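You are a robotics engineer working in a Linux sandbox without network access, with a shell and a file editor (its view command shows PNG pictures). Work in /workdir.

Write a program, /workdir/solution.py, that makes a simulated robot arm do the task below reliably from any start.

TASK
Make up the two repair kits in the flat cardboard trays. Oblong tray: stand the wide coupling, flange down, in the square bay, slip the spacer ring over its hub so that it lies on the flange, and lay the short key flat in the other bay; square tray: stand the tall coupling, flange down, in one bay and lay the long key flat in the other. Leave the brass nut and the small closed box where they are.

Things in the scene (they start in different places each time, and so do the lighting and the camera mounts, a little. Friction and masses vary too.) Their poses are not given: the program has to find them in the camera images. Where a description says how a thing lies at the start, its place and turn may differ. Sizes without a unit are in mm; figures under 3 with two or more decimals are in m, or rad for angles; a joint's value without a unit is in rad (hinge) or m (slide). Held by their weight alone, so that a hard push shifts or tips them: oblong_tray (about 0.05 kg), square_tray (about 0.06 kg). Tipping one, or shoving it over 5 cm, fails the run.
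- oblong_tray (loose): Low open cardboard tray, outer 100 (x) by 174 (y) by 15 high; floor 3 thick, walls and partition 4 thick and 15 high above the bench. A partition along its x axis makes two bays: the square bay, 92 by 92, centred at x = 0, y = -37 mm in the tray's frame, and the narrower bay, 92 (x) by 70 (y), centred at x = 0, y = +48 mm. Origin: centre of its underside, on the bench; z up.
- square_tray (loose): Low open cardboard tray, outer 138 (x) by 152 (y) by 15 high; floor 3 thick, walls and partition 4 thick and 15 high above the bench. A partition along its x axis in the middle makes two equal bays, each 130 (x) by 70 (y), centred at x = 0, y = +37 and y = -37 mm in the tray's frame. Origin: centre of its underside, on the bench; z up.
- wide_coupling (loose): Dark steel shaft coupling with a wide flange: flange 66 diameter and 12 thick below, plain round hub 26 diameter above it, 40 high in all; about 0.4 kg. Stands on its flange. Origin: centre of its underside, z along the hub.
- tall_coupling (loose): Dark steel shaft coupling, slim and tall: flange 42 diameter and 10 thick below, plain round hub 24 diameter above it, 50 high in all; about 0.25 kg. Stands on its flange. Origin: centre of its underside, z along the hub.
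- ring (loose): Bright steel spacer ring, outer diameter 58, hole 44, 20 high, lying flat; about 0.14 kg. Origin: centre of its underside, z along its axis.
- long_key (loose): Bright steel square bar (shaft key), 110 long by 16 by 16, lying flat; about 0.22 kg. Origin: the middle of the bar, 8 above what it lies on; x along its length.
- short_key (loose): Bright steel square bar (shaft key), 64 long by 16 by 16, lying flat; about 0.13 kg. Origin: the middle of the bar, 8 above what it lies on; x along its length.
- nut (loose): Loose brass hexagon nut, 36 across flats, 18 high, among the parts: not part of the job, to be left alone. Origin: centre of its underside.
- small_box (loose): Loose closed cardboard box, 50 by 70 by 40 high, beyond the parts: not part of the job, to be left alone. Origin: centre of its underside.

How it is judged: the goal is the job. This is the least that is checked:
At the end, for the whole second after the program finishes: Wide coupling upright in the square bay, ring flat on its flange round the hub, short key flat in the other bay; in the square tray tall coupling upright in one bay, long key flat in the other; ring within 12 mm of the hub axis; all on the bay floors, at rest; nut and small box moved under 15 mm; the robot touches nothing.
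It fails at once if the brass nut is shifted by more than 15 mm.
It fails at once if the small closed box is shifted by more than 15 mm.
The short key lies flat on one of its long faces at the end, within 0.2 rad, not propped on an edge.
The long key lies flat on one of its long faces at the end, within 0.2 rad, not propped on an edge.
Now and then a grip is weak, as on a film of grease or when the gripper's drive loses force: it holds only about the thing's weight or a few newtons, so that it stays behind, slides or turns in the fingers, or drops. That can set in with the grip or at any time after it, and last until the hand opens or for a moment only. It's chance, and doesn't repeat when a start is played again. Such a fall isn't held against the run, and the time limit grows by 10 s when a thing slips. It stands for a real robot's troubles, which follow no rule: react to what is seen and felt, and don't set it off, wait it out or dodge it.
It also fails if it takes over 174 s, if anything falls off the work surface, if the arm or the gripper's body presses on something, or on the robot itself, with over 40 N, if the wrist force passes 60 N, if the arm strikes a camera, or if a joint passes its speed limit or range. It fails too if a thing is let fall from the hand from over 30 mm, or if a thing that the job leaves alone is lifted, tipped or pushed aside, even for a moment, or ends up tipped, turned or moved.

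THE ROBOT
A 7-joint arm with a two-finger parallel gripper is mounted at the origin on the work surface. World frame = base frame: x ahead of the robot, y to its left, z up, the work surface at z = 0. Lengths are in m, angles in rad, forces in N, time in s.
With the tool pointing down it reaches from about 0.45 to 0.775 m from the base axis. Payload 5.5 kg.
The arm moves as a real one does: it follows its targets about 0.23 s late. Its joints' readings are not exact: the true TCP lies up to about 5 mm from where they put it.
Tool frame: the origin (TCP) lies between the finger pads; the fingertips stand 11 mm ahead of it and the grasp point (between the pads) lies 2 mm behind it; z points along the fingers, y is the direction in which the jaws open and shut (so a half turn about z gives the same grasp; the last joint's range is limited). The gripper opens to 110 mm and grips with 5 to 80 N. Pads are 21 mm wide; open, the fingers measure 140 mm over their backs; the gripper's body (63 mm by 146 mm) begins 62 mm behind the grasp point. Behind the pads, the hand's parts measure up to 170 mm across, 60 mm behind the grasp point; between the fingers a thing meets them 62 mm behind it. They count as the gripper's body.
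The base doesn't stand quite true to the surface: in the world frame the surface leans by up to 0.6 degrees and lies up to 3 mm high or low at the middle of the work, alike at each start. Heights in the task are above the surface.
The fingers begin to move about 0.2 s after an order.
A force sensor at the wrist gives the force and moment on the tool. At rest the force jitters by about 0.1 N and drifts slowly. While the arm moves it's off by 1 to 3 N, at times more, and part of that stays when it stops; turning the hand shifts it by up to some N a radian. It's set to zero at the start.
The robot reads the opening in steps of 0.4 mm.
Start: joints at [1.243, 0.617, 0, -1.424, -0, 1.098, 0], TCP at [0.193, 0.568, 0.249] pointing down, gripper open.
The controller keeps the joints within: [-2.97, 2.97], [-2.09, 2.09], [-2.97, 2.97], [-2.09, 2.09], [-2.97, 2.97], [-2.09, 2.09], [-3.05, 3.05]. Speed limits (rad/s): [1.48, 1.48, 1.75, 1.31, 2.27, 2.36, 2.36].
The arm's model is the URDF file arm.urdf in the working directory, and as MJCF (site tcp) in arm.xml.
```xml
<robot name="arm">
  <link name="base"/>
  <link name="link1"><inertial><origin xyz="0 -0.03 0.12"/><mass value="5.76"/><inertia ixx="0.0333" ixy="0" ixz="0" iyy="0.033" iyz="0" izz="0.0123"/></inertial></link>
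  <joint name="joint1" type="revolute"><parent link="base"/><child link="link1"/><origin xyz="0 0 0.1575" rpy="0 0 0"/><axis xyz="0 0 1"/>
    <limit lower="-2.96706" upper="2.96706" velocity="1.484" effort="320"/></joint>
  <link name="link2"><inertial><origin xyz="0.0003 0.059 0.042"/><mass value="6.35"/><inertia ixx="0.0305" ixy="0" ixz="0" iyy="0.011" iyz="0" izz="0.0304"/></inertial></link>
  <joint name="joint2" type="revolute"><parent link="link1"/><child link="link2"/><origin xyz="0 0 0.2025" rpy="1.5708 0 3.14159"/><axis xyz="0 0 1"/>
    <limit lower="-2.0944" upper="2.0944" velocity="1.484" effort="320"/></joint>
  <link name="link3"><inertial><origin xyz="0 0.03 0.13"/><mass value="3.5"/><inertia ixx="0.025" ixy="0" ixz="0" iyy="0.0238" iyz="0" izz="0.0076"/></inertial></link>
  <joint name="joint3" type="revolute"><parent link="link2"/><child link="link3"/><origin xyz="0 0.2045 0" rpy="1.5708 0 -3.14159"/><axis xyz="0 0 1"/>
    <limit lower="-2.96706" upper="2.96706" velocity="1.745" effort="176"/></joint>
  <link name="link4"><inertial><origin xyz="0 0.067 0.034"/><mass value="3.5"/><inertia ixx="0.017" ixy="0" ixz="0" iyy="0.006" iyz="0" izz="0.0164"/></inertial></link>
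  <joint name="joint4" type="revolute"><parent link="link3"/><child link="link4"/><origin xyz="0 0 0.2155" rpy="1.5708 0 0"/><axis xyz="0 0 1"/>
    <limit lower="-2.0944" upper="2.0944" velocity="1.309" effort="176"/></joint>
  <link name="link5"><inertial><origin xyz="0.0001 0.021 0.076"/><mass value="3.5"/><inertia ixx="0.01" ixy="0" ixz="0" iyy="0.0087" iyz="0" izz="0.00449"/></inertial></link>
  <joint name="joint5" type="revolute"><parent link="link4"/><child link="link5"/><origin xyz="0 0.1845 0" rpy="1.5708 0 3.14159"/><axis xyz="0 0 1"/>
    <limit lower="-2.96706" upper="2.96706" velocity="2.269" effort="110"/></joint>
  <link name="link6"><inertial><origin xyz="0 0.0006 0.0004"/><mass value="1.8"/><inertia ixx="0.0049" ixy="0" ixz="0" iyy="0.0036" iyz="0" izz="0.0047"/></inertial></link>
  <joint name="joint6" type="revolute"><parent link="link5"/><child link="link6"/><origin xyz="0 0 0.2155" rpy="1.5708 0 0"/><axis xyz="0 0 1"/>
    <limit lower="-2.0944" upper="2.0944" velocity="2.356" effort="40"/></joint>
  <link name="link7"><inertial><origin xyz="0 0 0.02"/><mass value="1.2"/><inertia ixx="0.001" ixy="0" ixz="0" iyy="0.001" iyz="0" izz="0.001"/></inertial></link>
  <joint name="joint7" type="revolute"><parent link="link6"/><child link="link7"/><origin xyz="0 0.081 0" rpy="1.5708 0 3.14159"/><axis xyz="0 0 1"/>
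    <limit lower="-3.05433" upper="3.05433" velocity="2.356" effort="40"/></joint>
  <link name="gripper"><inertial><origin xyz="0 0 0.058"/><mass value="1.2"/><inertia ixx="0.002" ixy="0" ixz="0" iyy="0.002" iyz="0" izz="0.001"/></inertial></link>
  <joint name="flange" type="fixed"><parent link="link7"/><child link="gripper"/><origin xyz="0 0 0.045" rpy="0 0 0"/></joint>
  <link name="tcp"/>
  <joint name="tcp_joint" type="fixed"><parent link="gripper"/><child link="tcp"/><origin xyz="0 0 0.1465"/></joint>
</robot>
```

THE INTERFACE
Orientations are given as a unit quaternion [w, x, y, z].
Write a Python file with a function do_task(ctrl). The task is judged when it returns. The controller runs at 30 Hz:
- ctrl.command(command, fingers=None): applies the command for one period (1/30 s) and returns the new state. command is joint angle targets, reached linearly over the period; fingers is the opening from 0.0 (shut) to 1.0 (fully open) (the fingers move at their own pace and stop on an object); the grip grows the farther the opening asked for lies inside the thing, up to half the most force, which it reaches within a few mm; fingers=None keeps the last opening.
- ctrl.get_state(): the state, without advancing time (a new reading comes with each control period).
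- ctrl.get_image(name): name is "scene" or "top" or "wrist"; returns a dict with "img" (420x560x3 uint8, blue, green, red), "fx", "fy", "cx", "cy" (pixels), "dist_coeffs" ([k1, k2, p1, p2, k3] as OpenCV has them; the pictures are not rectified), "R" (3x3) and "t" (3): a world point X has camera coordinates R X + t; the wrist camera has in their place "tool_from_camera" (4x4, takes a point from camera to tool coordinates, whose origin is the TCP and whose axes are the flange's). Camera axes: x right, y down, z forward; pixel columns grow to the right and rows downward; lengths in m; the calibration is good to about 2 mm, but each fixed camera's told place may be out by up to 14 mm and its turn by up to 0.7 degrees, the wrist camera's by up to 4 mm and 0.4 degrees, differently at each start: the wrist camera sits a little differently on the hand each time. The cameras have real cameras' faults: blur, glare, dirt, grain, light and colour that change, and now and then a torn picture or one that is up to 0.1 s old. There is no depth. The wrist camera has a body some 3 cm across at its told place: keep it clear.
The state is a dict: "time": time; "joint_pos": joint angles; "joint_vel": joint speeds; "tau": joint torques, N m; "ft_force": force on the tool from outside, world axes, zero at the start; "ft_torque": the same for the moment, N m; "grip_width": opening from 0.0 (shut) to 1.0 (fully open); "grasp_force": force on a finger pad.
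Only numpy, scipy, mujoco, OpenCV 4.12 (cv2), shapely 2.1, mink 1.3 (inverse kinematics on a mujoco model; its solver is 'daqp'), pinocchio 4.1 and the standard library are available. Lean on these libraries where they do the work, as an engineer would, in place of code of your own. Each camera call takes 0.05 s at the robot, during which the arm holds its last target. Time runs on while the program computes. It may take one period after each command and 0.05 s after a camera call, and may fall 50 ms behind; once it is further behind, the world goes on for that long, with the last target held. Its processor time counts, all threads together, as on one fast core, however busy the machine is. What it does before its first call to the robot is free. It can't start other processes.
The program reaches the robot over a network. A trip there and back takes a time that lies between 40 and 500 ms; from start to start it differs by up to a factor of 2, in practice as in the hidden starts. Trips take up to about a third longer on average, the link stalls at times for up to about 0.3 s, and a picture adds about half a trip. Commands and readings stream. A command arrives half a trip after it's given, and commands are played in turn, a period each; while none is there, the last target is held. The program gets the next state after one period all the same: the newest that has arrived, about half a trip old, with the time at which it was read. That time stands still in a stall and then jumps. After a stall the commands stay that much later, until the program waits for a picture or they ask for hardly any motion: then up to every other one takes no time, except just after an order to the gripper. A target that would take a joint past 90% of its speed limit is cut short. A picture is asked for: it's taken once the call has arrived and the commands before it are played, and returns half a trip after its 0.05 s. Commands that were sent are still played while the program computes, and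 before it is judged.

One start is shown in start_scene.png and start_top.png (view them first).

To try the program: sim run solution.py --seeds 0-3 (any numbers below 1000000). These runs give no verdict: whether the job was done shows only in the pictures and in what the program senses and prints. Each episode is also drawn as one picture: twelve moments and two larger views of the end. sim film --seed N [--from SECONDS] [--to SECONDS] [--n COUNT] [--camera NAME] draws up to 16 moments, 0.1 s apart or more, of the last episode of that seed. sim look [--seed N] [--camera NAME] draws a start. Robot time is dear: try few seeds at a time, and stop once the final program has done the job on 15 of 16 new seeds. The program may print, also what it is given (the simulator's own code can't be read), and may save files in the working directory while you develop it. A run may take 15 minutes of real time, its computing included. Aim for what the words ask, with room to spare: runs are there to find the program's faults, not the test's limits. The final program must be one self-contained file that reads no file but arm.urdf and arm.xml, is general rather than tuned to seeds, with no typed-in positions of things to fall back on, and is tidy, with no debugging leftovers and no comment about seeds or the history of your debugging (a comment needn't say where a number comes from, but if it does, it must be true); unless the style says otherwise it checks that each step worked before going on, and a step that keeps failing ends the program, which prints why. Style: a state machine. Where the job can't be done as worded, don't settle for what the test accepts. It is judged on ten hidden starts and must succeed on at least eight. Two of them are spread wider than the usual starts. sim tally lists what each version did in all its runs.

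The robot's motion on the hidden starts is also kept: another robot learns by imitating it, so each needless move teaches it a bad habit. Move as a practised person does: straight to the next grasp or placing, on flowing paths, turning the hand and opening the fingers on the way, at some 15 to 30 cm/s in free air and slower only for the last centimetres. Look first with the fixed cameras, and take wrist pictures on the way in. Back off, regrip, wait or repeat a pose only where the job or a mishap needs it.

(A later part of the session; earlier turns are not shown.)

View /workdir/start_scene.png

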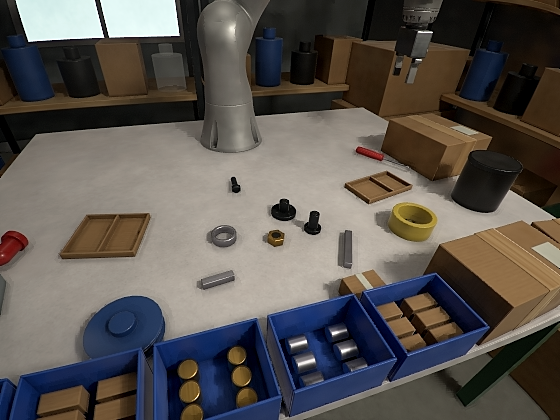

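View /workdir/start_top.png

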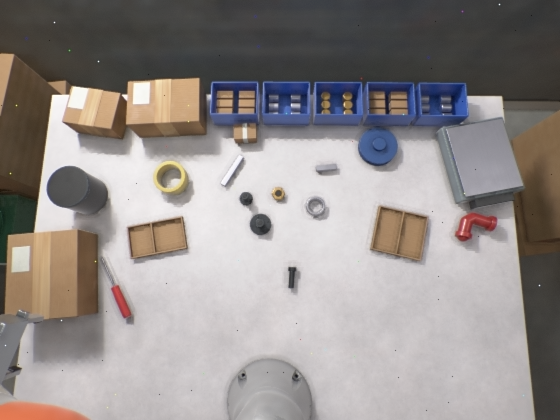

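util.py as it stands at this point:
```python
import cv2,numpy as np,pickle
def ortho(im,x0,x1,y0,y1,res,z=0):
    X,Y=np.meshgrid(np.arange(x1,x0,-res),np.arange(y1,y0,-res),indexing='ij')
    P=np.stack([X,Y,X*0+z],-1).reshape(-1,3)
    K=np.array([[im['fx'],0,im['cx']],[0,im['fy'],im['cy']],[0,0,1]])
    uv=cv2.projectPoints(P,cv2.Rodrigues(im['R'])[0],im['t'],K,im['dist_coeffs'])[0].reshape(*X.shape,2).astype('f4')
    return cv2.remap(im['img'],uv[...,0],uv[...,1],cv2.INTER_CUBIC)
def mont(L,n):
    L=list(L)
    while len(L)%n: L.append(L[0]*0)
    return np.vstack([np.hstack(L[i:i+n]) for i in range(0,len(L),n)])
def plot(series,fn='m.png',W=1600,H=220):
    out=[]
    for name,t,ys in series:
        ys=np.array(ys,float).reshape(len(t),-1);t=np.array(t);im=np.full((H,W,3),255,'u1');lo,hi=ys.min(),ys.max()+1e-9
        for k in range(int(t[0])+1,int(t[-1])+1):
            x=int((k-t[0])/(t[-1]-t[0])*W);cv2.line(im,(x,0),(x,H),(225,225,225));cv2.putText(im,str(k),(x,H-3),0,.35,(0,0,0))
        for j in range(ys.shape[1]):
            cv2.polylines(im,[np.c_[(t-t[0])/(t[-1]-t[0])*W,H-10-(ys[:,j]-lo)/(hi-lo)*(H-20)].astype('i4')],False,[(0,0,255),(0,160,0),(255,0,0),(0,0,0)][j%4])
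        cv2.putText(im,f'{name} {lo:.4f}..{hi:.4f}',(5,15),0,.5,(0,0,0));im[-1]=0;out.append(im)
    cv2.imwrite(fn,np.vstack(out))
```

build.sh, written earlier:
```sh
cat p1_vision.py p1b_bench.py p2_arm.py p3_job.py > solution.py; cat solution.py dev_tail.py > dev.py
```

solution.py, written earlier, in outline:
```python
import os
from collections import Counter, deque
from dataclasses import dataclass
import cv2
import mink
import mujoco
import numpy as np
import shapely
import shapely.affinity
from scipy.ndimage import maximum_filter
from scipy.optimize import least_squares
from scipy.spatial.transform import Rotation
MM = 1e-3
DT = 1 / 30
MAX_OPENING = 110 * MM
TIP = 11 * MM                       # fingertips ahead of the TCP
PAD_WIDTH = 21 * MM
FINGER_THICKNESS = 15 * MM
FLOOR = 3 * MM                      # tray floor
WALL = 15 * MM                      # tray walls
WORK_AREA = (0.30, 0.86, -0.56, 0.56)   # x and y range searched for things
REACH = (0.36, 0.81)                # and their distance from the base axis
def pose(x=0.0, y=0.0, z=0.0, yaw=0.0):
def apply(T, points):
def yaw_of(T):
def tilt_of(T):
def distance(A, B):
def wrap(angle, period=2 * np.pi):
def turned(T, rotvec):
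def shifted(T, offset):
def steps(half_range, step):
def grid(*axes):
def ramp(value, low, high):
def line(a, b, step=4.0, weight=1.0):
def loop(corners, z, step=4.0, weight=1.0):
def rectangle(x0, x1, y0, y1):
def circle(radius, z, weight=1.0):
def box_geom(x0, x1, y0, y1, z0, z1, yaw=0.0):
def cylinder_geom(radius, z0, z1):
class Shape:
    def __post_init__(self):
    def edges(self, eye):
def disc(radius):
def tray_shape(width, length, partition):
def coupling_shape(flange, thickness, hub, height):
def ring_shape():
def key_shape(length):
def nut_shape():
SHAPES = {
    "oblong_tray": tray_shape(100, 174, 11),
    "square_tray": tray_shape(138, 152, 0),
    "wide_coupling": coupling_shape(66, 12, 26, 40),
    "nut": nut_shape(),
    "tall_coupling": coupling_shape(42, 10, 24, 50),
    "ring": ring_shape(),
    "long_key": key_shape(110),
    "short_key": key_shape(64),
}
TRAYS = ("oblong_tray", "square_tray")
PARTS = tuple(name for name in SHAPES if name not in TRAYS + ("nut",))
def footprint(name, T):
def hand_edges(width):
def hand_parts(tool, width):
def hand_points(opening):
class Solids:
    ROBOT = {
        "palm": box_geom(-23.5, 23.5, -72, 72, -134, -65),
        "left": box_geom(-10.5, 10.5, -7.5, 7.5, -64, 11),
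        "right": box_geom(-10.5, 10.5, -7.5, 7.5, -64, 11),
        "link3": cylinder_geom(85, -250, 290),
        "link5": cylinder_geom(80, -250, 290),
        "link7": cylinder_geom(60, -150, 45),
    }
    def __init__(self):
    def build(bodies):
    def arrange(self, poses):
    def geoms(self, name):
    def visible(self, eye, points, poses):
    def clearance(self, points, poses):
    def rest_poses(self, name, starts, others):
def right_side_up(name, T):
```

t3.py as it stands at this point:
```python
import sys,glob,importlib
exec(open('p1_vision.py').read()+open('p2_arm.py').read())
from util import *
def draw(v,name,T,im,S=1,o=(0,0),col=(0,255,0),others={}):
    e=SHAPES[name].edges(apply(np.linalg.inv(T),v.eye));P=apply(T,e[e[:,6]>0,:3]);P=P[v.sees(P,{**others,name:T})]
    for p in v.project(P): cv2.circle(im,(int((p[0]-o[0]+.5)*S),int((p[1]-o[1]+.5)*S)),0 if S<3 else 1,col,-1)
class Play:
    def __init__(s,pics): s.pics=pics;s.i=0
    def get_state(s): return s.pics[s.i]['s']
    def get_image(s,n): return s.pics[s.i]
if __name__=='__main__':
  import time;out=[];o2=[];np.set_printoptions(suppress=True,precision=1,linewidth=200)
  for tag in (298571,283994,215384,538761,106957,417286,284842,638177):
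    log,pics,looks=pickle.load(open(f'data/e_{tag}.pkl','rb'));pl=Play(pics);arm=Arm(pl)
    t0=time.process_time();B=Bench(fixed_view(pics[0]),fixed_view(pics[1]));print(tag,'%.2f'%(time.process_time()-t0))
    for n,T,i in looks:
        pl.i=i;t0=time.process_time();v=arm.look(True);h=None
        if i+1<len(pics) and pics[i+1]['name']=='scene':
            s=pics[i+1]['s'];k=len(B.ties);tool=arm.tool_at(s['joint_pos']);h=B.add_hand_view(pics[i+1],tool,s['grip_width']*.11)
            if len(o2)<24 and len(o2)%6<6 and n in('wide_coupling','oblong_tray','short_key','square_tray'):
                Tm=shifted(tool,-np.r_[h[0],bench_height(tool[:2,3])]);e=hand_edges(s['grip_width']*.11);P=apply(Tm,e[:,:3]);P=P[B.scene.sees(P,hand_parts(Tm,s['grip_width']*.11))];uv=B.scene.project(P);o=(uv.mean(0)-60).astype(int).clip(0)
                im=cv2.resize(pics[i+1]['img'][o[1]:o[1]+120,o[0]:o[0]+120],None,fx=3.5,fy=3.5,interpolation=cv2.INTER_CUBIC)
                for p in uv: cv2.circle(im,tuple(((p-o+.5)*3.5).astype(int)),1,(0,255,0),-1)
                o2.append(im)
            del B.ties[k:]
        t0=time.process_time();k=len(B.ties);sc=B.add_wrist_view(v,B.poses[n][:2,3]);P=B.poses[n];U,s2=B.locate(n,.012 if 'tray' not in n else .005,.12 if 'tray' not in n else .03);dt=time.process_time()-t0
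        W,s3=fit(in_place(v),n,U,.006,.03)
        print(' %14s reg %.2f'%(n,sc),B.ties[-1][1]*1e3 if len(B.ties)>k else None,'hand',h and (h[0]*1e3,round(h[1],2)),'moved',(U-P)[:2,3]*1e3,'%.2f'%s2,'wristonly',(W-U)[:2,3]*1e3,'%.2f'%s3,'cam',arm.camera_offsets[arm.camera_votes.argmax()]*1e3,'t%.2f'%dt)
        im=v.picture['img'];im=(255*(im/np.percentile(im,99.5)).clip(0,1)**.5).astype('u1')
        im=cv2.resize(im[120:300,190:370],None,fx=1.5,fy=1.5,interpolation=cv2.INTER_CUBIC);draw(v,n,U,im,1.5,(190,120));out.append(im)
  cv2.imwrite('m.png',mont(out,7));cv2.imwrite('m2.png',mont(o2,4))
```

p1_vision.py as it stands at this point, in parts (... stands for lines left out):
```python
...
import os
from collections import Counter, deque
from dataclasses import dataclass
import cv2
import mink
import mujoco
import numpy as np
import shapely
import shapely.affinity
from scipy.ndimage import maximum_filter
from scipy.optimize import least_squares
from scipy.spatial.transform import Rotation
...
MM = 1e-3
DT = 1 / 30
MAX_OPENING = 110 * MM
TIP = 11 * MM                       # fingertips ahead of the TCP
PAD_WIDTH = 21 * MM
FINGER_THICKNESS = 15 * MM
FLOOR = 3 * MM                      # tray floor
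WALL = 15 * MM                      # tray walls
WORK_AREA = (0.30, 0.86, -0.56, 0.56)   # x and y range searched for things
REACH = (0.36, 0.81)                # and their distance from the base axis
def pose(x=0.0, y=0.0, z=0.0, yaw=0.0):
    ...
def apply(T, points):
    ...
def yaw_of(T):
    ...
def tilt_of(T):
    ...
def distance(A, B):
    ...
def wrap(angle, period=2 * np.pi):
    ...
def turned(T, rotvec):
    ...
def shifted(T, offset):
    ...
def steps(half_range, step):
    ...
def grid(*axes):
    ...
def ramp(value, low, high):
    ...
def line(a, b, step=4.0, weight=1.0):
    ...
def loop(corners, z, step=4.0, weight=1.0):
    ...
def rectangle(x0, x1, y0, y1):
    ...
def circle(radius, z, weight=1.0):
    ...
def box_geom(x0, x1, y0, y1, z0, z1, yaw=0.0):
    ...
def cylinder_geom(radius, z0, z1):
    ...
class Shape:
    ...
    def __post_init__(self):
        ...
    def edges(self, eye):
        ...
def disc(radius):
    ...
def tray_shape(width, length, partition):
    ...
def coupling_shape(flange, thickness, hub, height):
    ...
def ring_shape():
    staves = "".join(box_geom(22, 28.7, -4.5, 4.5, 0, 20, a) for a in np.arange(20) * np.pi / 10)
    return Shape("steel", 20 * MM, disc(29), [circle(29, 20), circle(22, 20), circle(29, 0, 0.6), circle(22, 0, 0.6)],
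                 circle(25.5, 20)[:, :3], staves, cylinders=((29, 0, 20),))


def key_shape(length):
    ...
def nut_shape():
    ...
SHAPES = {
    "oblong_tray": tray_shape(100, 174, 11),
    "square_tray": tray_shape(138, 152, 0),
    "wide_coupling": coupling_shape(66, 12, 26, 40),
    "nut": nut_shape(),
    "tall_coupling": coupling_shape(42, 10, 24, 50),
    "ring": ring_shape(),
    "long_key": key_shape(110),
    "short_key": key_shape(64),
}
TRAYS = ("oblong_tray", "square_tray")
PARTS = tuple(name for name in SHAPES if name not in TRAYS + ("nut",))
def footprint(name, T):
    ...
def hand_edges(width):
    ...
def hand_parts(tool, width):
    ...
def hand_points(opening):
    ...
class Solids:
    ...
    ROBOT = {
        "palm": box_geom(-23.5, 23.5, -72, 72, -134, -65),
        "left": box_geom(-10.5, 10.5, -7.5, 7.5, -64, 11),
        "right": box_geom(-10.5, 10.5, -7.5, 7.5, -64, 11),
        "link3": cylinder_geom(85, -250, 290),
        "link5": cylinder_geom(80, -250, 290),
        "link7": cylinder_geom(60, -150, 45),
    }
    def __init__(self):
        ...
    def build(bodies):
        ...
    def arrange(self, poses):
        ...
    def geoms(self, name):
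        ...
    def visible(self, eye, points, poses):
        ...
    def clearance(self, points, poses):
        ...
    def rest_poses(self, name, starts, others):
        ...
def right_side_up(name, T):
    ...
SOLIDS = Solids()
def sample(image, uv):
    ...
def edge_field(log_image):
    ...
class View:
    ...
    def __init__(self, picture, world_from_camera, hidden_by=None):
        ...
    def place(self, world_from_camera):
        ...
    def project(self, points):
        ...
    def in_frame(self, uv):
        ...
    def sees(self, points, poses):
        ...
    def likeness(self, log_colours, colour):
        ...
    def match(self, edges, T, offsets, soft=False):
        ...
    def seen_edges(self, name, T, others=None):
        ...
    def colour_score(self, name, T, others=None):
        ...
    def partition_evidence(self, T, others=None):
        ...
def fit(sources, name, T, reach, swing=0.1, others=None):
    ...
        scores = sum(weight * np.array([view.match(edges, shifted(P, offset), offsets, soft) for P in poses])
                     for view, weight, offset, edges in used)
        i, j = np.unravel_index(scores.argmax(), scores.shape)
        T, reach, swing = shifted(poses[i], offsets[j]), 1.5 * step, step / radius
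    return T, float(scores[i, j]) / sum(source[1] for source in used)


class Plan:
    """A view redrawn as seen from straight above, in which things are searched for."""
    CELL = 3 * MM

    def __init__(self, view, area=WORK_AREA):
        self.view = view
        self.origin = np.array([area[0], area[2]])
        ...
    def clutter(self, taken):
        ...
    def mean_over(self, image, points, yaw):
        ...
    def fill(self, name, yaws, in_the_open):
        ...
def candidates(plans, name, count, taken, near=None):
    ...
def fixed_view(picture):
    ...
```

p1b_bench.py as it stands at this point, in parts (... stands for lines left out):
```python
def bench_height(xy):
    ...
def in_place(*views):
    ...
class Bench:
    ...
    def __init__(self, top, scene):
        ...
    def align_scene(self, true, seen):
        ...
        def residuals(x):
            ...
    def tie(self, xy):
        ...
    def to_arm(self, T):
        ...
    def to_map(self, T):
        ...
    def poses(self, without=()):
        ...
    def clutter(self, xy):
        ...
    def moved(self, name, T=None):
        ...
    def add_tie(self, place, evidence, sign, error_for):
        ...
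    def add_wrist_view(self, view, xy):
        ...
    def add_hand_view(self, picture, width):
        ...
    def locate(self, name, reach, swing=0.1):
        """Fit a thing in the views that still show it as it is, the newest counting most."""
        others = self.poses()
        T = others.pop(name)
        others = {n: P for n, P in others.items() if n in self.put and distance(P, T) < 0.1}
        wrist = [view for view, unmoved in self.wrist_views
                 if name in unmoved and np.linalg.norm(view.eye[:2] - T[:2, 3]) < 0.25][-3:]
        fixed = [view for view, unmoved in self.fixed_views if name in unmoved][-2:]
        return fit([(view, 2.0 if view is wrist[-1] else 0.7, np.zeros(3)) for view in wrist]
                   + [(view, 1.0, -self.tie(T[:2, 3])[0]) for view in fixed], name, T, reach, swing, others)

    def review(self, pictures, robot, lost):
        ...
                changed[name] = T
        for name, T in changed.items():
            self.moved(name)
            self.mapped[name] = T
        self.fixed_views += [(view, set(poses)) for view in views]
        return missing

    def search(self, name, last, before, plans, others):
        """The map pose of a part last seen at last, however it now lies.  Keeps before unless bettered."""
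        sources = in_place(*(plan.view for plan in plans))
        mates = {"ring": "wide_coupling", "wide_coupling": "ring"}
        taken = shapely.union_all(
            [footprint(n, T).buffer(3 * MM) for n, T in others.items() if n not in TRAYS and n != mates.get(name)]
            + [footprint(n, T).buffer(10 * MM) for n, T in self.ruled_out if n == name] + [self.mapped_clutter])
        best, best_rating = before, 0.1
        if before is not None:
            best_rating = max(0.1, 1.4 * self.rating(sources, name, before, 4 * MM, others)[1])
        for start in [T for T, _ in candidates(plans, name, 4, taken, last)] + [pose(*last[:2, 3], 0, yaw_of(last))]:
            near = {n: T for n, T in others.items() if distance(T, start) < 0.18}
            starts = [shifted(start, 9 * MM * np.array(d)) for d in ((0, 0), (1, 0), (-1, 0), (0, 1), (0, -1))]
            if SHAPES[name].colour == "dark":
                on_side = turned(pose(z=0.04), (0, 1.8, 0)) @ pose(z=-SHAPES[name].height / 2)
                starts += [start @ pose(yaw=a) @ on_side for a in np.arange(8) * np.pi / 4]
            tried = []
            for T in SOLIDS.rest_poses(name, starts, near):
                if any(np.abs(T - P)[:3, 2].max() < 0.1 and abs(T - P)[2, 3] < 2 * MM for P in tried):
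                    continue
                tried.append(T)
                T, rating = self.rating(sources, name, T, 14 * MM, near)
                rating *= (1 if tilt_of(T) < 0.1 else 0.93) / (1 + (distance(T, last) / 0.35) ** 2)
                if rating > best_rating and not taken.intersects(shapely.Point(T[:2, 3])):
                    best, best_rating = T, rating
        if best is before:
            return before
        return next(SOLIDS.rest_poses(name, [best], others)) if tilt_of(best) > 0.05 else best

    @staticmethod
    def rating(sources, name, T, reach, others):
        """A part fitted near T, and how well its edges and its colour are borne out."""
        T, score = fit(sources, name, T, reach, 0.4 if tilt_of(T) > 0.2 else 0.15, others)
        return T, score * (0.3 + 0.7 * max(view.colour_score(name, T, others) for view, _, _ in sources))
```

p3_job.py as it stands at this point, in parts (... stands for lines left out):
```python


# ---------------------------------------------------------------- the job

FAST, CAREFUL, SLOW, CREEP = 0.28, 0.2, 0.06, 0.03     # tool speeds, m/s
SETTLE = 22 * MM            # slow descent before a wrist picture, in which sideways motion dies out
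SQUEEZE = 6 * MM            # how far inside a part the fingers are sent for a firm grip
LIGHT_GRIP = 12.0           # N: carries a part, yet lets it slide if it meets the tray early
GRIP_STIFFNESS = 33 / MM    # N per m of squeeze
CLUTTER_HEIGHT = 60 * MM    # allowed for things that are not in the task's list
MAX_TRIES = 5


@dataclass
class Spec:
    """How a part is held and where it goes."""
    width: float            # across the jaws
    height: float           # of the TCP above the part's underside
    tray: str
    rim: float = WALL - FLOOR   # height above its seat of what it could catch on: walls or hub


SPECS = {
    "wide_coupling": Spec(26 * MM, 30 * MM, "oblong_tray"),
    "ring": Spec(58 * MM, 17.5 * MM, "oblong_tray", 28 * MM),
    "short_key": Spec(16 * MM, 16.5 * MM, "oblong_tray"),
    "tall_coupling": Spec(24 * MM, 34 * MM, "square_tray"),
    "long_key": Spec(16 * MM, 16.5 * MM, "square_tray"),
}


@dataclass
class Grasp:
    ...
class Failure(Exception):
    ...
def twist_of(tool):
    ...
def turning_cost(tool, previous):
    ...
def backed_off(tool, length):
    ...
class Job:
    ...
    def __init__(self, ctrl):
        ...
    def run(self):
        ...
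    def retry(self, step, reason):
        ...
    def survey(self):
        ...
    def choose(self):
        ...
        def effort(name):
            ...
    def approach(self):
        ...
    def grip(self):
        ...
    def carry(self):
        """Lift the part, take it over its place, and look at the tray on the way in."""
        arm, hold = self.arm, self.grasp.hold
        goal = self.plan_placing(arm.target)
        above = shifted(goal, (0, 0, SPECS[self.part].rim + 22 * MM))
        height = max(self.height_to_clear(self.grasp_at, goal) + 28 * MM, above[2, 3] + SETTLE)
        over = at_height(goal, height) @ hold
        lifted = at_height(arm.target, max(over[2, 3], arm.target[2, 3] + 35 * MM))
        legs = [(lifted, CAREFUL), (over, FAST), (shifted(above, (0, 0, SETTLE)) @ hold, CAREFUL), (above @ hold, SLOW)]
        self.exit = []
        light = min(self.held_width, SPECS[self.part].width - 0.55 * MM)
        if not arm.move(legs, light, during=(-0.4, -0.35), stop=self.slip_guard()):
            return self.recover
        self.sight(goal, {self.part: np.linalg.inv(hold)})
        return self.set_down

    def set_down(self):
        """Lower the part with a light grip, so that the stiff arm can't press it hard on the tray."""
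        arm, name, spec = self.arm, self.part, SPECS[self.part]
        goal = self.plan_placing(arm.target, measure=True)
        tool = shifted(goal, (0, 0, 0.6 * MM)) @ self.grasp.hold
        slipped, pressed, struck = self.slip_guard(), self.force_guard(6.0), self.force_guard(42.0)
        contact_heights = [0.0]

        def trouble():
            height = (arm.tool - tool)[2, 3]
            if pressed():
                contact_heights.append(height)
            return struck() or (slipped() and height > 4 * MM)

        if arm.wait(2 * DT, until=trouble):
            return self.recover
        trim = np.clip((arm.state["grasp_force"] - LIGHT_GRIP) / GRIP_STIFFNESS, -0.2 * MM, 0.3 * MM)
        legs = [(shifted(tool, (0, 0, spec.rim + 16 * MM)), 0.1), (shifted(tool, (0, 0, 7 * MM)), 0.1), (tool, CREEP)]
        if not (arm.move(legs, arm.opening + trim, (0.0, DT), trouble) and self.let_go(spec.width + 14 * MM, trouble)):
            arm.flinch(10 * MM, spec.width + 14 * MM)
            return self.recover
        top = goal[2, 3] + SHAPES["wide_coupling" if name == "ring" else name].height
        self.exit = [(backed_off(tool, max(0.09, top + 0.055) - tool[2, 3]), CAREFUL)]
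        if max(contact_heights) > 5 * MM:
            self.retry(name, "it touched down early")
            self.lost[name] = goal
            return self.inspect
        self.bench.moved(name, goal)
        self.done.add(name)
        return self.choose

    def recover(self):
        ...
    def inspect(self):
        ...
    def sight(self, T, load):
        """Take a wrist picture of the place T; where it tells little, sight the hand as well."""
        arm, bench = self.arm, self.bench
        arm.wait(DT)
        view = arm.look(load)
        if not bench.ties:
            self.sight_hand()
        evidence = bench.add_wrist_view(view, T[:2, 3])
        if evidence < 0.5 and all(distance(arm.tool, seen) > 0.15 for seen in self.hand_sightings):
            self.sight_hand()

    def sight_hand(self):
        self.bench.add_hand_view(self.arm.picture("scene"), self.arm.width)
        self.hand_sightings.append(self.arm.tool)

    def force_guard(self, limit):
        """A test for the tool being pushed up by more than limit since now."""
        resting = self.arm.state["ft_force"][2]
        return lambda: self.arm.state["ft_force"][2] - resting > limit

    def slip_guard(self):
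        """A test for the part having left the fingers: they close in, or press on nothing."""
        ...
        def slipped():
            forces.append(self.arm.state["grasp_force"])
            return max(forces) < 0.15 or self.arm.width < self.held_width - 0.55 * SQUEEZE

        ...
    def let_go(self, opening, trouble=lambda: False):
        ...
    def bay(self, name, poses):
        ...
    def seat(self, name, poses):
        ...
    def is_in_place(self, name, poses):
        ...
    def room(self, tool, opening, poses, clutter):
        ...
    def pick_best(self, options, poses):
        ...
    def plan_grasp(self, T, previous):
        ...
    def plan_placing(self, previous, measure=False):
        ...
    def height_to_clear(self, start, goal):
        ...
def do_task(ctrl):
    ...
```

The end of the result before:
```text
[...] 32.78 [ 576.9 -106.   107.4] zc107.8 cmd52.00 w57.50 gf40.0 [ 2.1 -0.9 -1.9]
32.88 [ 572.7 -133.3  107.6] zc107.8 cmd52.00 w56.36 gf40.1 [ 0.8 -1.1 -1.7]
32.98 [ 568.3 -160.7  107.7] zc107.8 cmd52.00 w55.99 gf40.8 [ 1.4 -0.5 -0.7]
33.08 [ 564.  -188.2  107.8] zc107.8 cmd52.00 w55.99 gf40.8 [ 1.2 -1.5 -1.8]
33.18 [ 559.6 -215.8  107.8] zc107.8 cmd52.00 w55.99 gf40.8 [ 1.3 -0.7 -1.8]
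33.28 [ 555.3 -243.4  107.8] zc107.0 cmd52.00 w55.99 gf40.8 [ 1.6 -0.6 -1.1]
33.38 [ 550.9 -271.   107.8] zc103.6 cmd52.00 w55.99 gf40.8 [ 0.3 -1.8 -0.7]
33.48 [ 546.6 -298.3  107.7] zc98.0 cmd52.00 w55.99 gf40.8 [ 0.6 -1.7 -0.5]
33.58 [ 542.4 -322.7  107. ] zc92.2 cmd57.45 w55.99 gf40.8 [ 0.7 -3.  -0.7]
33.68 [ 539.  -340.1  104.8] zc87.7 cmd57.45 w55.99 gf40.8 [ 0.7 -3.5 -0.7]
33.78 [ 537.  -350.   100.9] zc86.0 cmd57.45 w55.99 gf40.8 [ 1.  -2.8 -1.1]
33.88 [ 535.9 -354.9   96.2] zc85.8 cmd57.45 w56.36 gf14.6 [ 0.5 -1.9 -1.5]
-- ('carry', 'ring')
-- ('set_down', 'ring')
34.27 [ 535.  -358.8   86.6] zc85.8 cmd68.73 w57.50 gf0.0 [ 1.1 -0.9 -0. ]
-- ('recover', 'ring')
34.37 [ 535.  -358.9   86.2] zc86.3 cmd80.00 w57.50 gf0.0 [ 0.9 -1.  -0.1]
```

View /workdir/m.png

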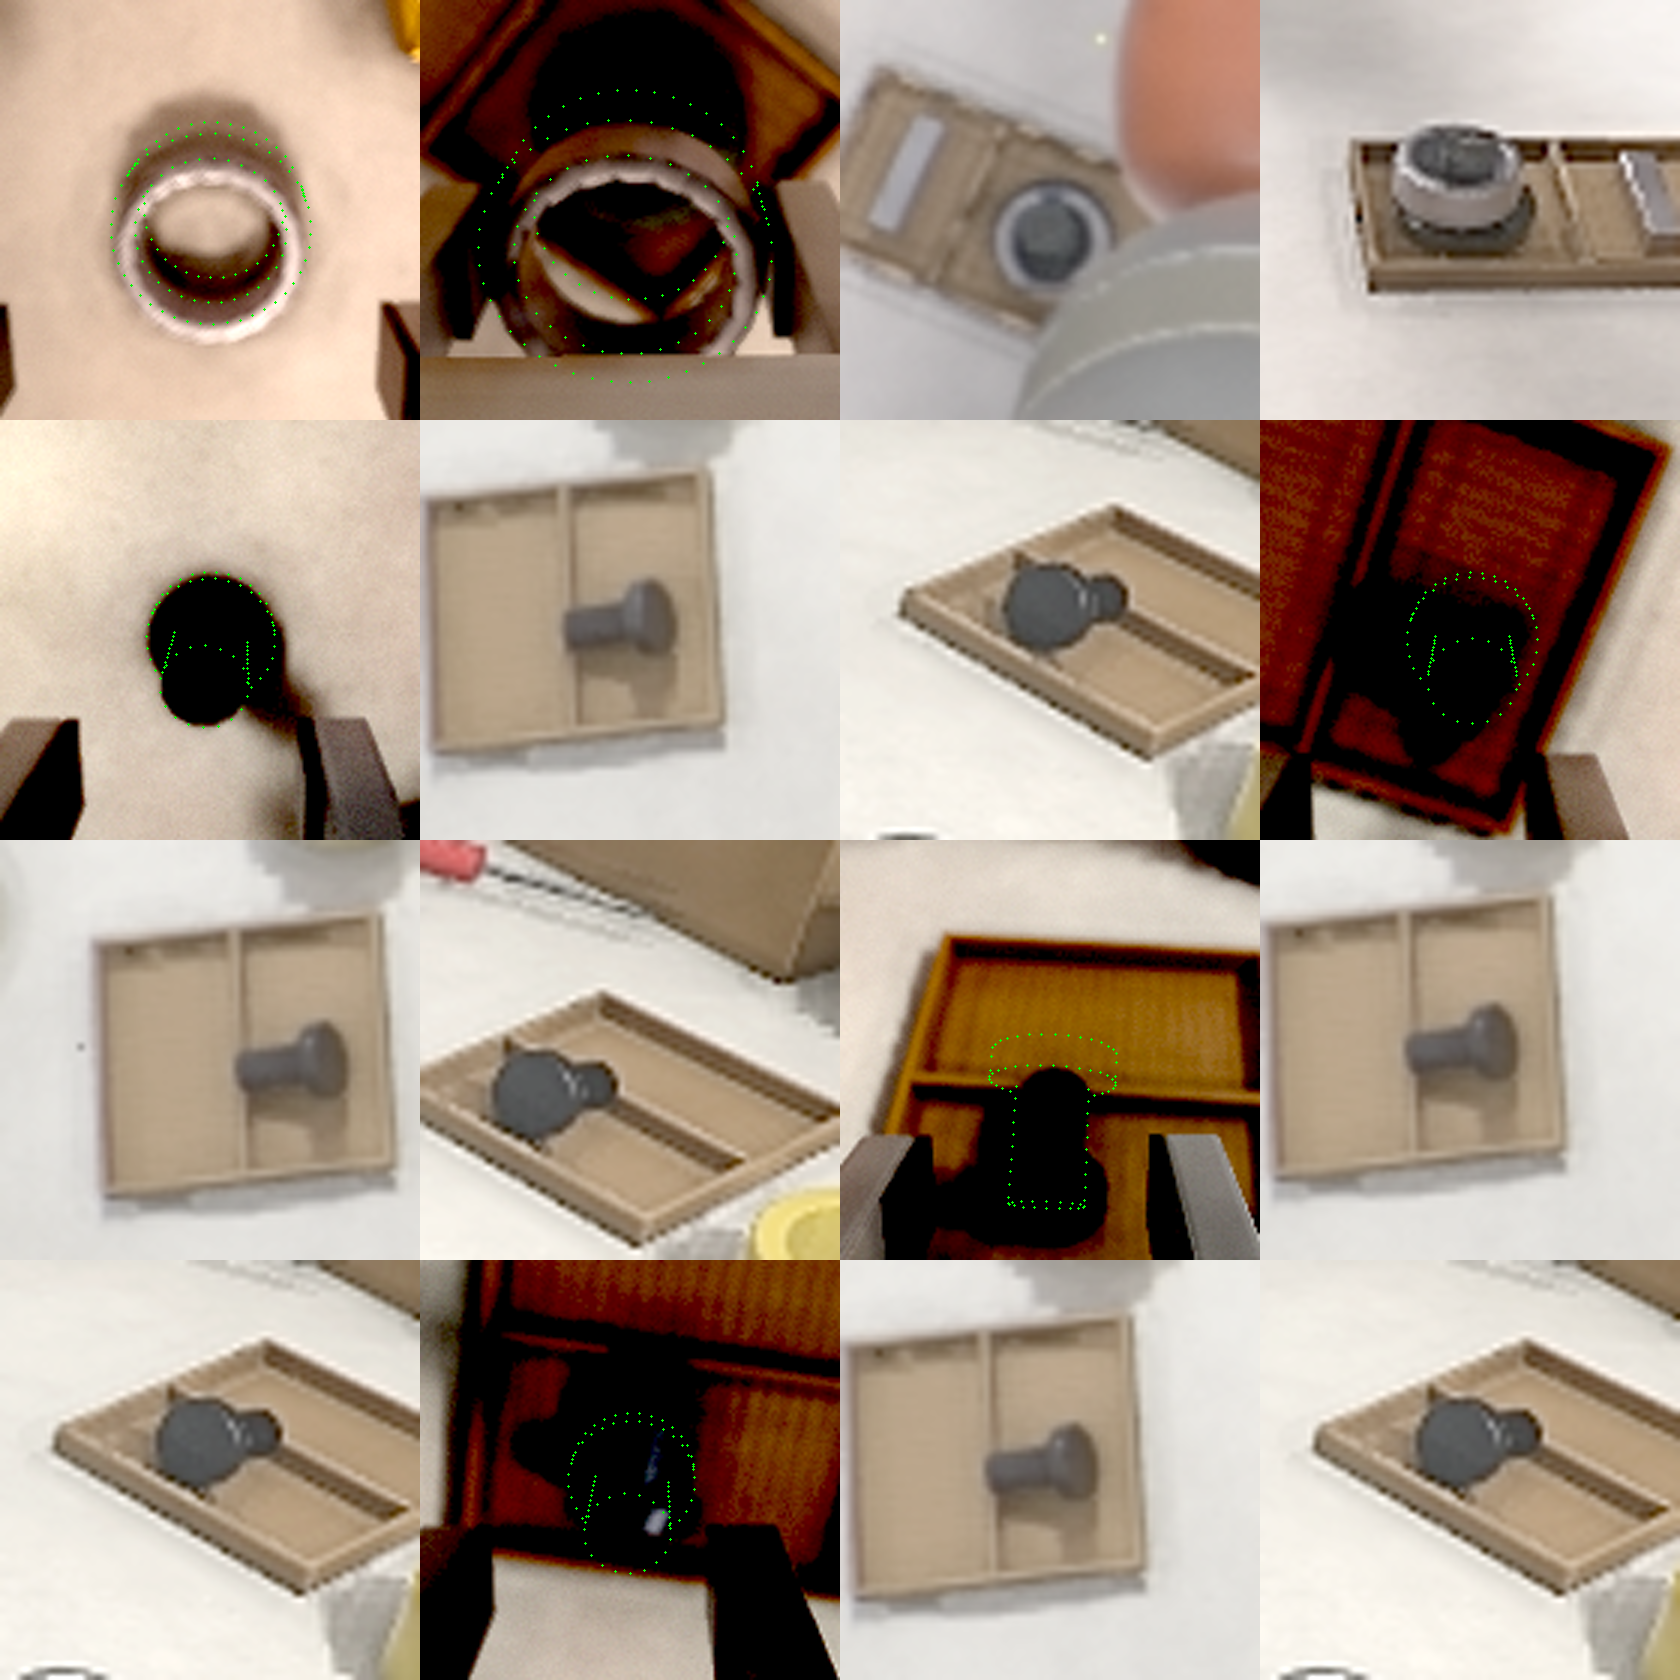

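```bash
cd /workdir; cp data/r_779783.pkl data/d_7a.pkl; python - <<'E'
s=open('p1_vision.py').read()
s=s.replace('''    return Shape("steel", 20 * MM, disc(29), [circle(29, 20), circle(22, 20), circle(29, 0, 0.6), circle(22, 0, 0.6)],
                 circle(25.5, 20)[:, :3], staves, cylinders=((29, 0, 20),))''','''    edges = [circle(29, 20), circle(22, 20), circle(25.5, 20, -0.6), circle(29, 0, 0.5), circle(22, 0, 0.5)]
    return Shape("steel", 20 * MM, disc(29), edges, circle(25.5, 20)[:, :3], staves, cylinders=((29, 0, 20),))''')
a=s.index('def fit(');b=s.index('class Plan:')
s=s[:a]+'''def scan(sources, name, T, stages, others=None, doubt=np.inf):
    """Search for a thing's pose in several views at once, in stages of turns, offsets and softness.

    Each source is a view, its weight and the offset from T's frame to its own.  Poses much farther
    than doubt from T are less welcome.  Returns the pose and the mean of the views' edge evidence.
    """
    used, start, middle = [], T[:3, 3], pose(z=SHAPES[name].height / 2)
    for view, weight, offset in sources:
        edges, share = view.seen_edges(name, shifted(T, offset),
                                       {n: shifted(P, offset) for n, P in (others or {}).items()})
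        if share > 0.3:
            used.append((view, weight * share, offset, edges))
    if not used:
        return T, 0.0
    for turns, offsets, soft in stages:
        poses = [turned(T @ middle, turn) @ np.linalg.inv(middle) for turn in turns]
        scores = sum(weight * np.array([view.match(edges, shifted(P, offset), offsets, soft) for P in poses])
                     for view, weight, offset, edges in used) / sum(source[1] for source in used)
        penalty = 0.02 * ((T[:3, 3] + offsets - start) ** 2).sum(1) / doubt ** 2
        i, j = np.unravel_index((scores - penalty).argmax(), scores.shape)
        T = shifted(poses[i], offsets[j])
    return T, float(scores[i, j])


def fit(sources, name, T, reach, swing=0.1, others=None, doubt=np.inf):
    """Fit a thing within reach (sideways) and swing (yaw) of T."""
    radius, stages = np.abs(SHAPES[name].footprint.bounds).max(), []
    for step, soft in ((2 * MM, True), (0.6 * MM, False)):
        yaws = steps(swing, 1.3 * step / radius) if SHAPES[name].symmetry or tilt_of(T) > 0.2 else [0.0]
        stages.append((grid([0.0], [0.0], yaws), grid(steps(reach, step), steps(reach, step), [0.0]), soft))
        reach, swing = 1.5 * step, step / radius
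    return scan(sources, name, T, stages, others, doubt)


def fit_freely(sources, name, T, others):
    """Fit a thing that does not lie flat, in its height and tilt too."""
    for size, soft in ((1.0, True), (1.0, True), (0.5, False)):
        turns = size * 0.14 * np.vstack([np.zeros(3), np.eye(3), -np.eye(3)])
        offsets = grid(*[size * steps(4 * MM, 2 * MM)] * 3)
        T, score = scan(sources, name, T, [(turns, offsets, soft)] * 2, others)
    return T, score


'''+s[b:]
open('p1_vision.py','w').write(s)

s=open('p1b_bench.py').read()
s=s.replace("for view in fixed], name, T, reach, swing, others)","for view in fixed],\n                   name, T, reach, swing, others, doubt=reach / 2)")
a=s.index('    def search(')
s=s[:a]+'''    def search(self, name, last, before, plans, others):
        """The map pose of a part last seen at last, however it now lies.  Keeps before unless bettered."""
        sources = in_place(*(plan.view for plan in plans))
        mates = {"ring": "wide_coupling", "wide_coupling": "ring"}
        taken = shapely.union_all(
            [footprint(n, T).buffer(3 * MM) for n, T in others.items() if n not in TRAYS and n != mates.get(name)]
            + [footprint(n, T).buffer(5 * MM) for n, T in self.ruled_out if n == name] + [self.mapped_clutter])

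        def near(T):
            return {n: P for n, P in others.items() if distance(P, T) < 0.18}

        def rated(T, score):
            colour = max(view.colour_score(name, T, near(T)) for view, _, _ in sources)
            free = not taken.intersects(shapely.Point(T[:2, 3]))
            flat = 1.0 if tilt_of(T) < 0.05 else 0.9
            return score * (0.3 + 0.7 * colour) * free * flat / (1 + (distance(T, last) / 0.35) ** 2), T

        found = []
        for spot in [T for T, _ in candidates(plans, name, 3, taken, last)] + [pose(*last[:2, 3], 0, yaw_of(last))]:
            starts = [shifted(spot, 9 * MM * np.array(d)) for d in ((0, 0), (1, 0), (-1, 0), (0, 1), (0, -1))]
            guesses = []
            for T in SOLIDS.rest_poses(name, starts, near(spot)):
                if all(np.abs(T - P)[:3, 2].max() > 0.1 or abs(T - P)[2, 3] > 2 * MM for P in guesses):
                    guesses.append(T)
            if SHAPES[name].colour == "dark":
                radius = SHAPES[name].footprint.bounds[2]
                on_side = turned(pose(x=-SHAPES[name].height / 3, z=radius + 2 * MM), (0, np.pi / 2, 0))
                guesses += [spot @ pose(yaw=a) @ on_side for a in np.arange(8) * np.pi / 4]
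            found += [rated(*fit(sources, name, T, 16 * MM, 0.4 if tilt_of(T) > 0.2 else 0.2, near(T)))
                      for T in guesses]
        found.sort(key=lambda f: -f[0])
        tumbled = [T for _, T in found if tilt_of(T) >= 0.05][:4]
        found = [f for f in found if tilt_of(f[1]) < 0.05]
        found += [rated(*fit_freely(sources, name, T, near(T))) for T in tumbled]
        if before is not None:
            found.append((1.4 * rated(*fit(sources, name, before, 4 * MM, 0.05, near(before)))[0], before))
        rating, T = max(found, key=lambda f: f[0], default=(0.0, None))
        DBG.append(sorted(found,key=lambda f:-f[0])[:4])
        if rating < 0.12 or T is before:
            return before
        rest = next(SOLIDS.rest_poses(name, [T], near(T)))
        return rest if np.abs(rest - T)[:3, :3].max() < 0.2 and distance(rest, T) < 4 * MM else T
DBG=[]
'''
open('p1b_bench.py','w').write(s)

s=open('p3_job.py').read()
s=s.replace('''LIGHT_GRIP = 12.0           # N: carries a part, yet lets it slide if it meets the tray early
GRIP_STIFFNESS = 33 / MM    # N per m of squeeze
''','')
s=s.replace('''    height: float           # of the TCP''','''    light: float            # the opening for a grip of about 12 N
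    height: float           # of the TCP''')
s=s.replace("Spec(26 * MM,","Spec(26 * MM, 25.3 * MM,").replace("Spec(58 * MM,","Spec(58 * MM, 57.6 * MM,").replace("Spec(16 * MM,","Spec(16 * MM, 15.55 * MM,").replace("Spec(24 * MM,","Spec(24 * MM, 23.35 * MM,")
s=s.replace('''        light = min(self.held_width, SPECS[self.part].width - 0.55 * MM)
        if not arm.move(legs, light, during=(-0.4, -0.35), stop=self.slip_guard()):
            return self.recover
        self.sight(goal, {self.part: np.linalg.inv(hold)})
''','''        if not arm.move(legs, stop=self.slip_guard()):
            return self.recover
        view = self.sight(goal, {self.part: np.linalg.inv(hold)})
        if self.part == "ring":
            self.centre_ring(view)
''')
s=s.replace('''"""Lower the part with a light grip, so that the stiff arm can't press it hard on the tray."""''','''"""Lower the part and let go.

        The grip is eased for the last centimetres: a part that has slid down in the fingers then
        slides back as it meets the tray, instead of taking the stiff arm's full force.
        """''')
s=s.replace('''        if arm.wait(2 * DT, until=trouble):
            return self.recover
        trim = np.clip((arm.state["grasp_force"] - LIGHT_GRIP) / GRIP_STIFFNESS, -0.2 * MM, 0.3 * MM)
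''','''        arm.tick()
        if trouble():
            return self.recover
        light = min(arm.width + 0.1 * MM, spec.light)
''').replace('''        if not (arm.move(legs, arm.opening + trim, (0.0, DT), trouble) and self.let_go(spec.width + 14 * MM, trouble)):
''','''        if not (arm.move(legs, light, (-0.65, -0.6), trouble) and self.let_go(spec.width + 14 * MM, trouble)):
''')
s=s.replace('''            self.sight_hand()

    def sight_hand''','''            self.sight_hand()
        return view

    def centre_ring(self, view):
        """Measure how far along the pads the ring sits, since it has little play round the hub."""
        T = view.hidden_by.pop("ring")
        tool = T @ self.grasp.hold
        offsets = grid(steps(9 * MM, 0.5 * MM), [0.0], np.arange(-2, 7) * MM) @ tool[:3, :3].T
        U, score = scan(in_place(view), "ring", T, [(np.zeros((1, 3)), offsets, False)], doubt=6 * MM)
        view.hidden_by["ring"] = U
        if score > 0.25:
            self.grasp.hold = self.grasp.hold @ pose(x=(T - U)[:3, 3] @ tool[:3, 0])

    def sight_hand''')
s=s.replace("self.arm.width < self.held_width - 0.55 * SQUEEZE","self.arm.width < SPECS[self.part].width - 0.7 * SQUEEZE")
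open('p3_job.py','w').write(s)
E
sh build.sh
cat > t12.py <<'E'
import sys,glob,time
from t3 import draw,Play
from solution import *
from util import *
np.set_printoptions(suppress=True,precision=1,linewidth=220)
out=[]
for f in sorted(glob.glob('data/r_*.pkl')):
    log,pics,EV=pickle.load(open(f,'rb'));pl=Play(pics);arm=Arm(pl);B=None;prev=0
    if not any(e[:2]==('carry','ring') for e in EV):continue
    B=Bench(fixed_view(pics[0]),fixed_view(pics[1]))
    for e in EV:
        for i in range(prev,e[3]):
            p=pics[i]
            if p['name']!='wrist':continue
            pl.i=i;arm.history=deque([l['q'] for l in log[:p['i']]][::-1][:32],32);v=arm.look({} if e[0]=='approach' else {e[1]:np.linalg.inv(e[5])})
            if e[0]=='carry':B.moved(e[1])
            B.add_wrist_view(v,arm.tool[:2,3])
            if e[1]!='ring':continue
            if e[0]=='approach':
                T,s=B.locate('ring',.012);d=(T-B.poses()['ring'])[:2,3];old=(T-e[6])[:2,3]
            else:
                T0=v.hidden_by['ring'];j=Job.__new__(Job);j.grasp=Grasp(e[5].copy(),0);j.centre_ring(v);T=v.hidden_by.pop('ring');d=(T-T0)[:3,3];old=(j.grasp.hold-e[5])[:2,3];s=fit(in_place(v),'ring',T,0)[1]
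            print(f,e[0],round(s,2),d*1e3,old*1e3)
            R=70;o=(v.project(T[:3,3])-R).astype(int).clip(0);im=p['img'];im=(255*(im/np.percentile(im,99.5)).clip(0,1)**.6).astype('u1')[o[1]:o[1]+2*R,o[0]:o[0]+2*R]
            im=cv2.resize(im,(280,280),interpolation=cv2.INTER_CUBIC)
            for q in v.project(apply(T,np.vstack([circle(29,20),circle(22,20)])[:,:3])):cv2.circle(im,tuple(((q-o+.5)*2).astype(int)),1,(0,255,0),-1)
            out.append(im)
        prev=e[3]
cv2.imwrite('m.png',mont(out,6))
E
python t12.py
cat > t13.py <<'E'
import sys,glob,time
from t3 import draw,Play
from solution import *
from util import *
np.set_printoptions(suppress=True,precision=1,linewidth=220)
out=[]
for f in sys.argv[1:]:
    log,pics,EV=pickle.load(open(f,'rb'));pl=Play(pics);arm=Arm(pl);B=Bench(fixed_view(pics[0]),fixed_view(pics[1]));prev=0
    for k,e in enumerate(EV):
        for i in range(prev,e[3]):
            p=pics[i]
            if p['name']!='wrist':continue
            pl.i=i;arm.history=deque([l['q'] for l in log[:p['i']]][::-1][:32],32);v=arm.look({} if e[0]=='approach' else {e[1]:np.linalg.inv(e[5])})
            if e[0]=='carry':B.moved(e[1])
            B.add_wrist_view(v,arm.tool[:2,3])
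        prev=e[3]
        if e[0]=='set_down' and e[1] in e[4]:B.moved(e[1],e[4][e[1]])
        if e[0]=='inspect':
            lost={}
            if EV[k-1][0]!='set_down' or e[1] not in EV[k-1][4]:
                lost={e[1]:arm.tool_at(log[EV[k-1][2]-1]['joint_pos'])@np.linalg.inv(EV[k-1][5])} if EV[k-1][5] is not None else {}
            arm.state=pics[e[3]-1]['s'];DBG.clear();t0=time.process_time();miss=B.review(pics[e[3]-2:e[3]],arm.solids(),lost)
            print(f,list(lost),miss,'%.1fs'%(time.process_time()-t0),[[('%.2f'%r,'t%.2f'%tilt_of(T),(T[:3,3]*1e3).round()) for r,T in d[:3]] for d in DBG])
            for n in lost:
              if n in B.mapped:
                T=B.mapped[n];print('   ->',T[:3,3]*1e3,round(tilt_of(T),2))
                for v,_ in B.fixed_views[-2:]:
                    o=(v.project(T[:3,3])-35).astype(int);im=cv2.resize(v.picture['img'][o[1]:o[1]+70,o[0]:o[0]+70],(280,280),interpolation=cv2.INTER_CUBIC);draw(v,n,T,im,4,o);out.append(im)
cv2.imwrite('m2.png',mont(out,6))
E
python t13.py data/d_7a.pkl data/r_224094.pkl
```

View /workdir/m.png

View /workdir/m2.png

```text
data/r_106957.pkl approach 0.19 [-1.4 -1.2] [-1.1 -0.5]
data/r_106957.pkl carry 0.14 [-3.   1.9  2. ] [0. 0.]
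data/r_224094.pkl approach 0.21 [-0.6  1.4] [-0.6 -0.1]
data/r_224094.pkl carry 0.07 [ 2.6 -3.7  0. ] [0. 0.]
data/r_284842.pkl approach 0.3 [-1.2 -0.8] [-0.  0.]
data/r_284842.pkl carry 0.13 [ 1.2 -0.9 -1. ] [0. 0.]
data/r_298571.pkl approach 0.3 [-0.6  0. ] [-3.5 -0.3]
data/r_298571.pkl carry 0.36 [-1.9 -3.5 -6. ] [3.6 1.8]
data/r_417286.pkl approach 0.28 [-0.6  2. ] [-2.6  0.6]
data/r_417286.pkl carry 0.17 [-3.1 -2.5  1. ] [0. 0.]
data/r_489672.pkl approach 0.19 [0. 0.] [-0.5 -0.5]
data/r_489672.pkl carry 0.25 [-1.7 -1.1 -6. ] [2.  0.2]
data/r_605459.pkl approach 0.3 [0.8 0.6] [0.1 0.9]
data/r_605459.pkl carry 0.27 [-0.6 -0.8 -5. ] [0.9 0.4]
data/r_638177.pkl approach 0.33 [1.2 0.6] [-7.3  0.2]
data/r_638177.pkl carry 0.24 [-1.9 -0.8 -2. ] [0. 0.]
data/d_7a.pkl ['tall_coupling'] [] 0.8s [[('0.22', 't1.12', array([527., 359.,  18.])), ('0.21', 't0.38', array([547., 334.,   6.])), ('0.16', 't0.45', array([532., 338.,  12.]))]]
   -> [526.7 358.9  18.1] 1.12
data/d_7a.pkl ['tall_coupling'] [] 0.7s [[('0.20', 't1.15', array([527., 359.,  18.])), ('0.20', 't1.15', array([527., 359.,  18.])), ('0.19', 't0.51', array([534., 354.,   8.]))]]
   -> [526.9 358.7  17.9] 1.15
data/d_7a.pkl ['tall_coupling'] [] 0.8s [[('0.20', 't0.51', array([548., 334.,   7.])), ('0.20', 't1.16', array([528., 358.,  18.])), ('0.20', 't1.16', array([528., 358.,  18.]))]]
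   -> [547.8 333.7   7.5] 0.51
data/d_7a.pkl ['tall_coupling'] [] 0.7s [[('0.20', 't1.15', array([527., 359.,  18.])), ('0.20', 't1.15', array([527., 359.,  18.])), ('0.19', 't0.51', array([535., 354.,   8.]))]]
   -> [526.7 359.5  17.9] 1.15
data/r_224094.pkl ['ring'] [] 0.8s [[('0.38', 't0.04', array([ 529., -357.,   16.])), ('0.37', 't0.00', array([ 527., -358.,   15.])), ('0.09', 't0.84', array([ 502., -375.,    8.]))]]
   -> [ 528.7 -357.1   14.8] 0.0
data/r_224094.pkl [] [] 0.2s []
```

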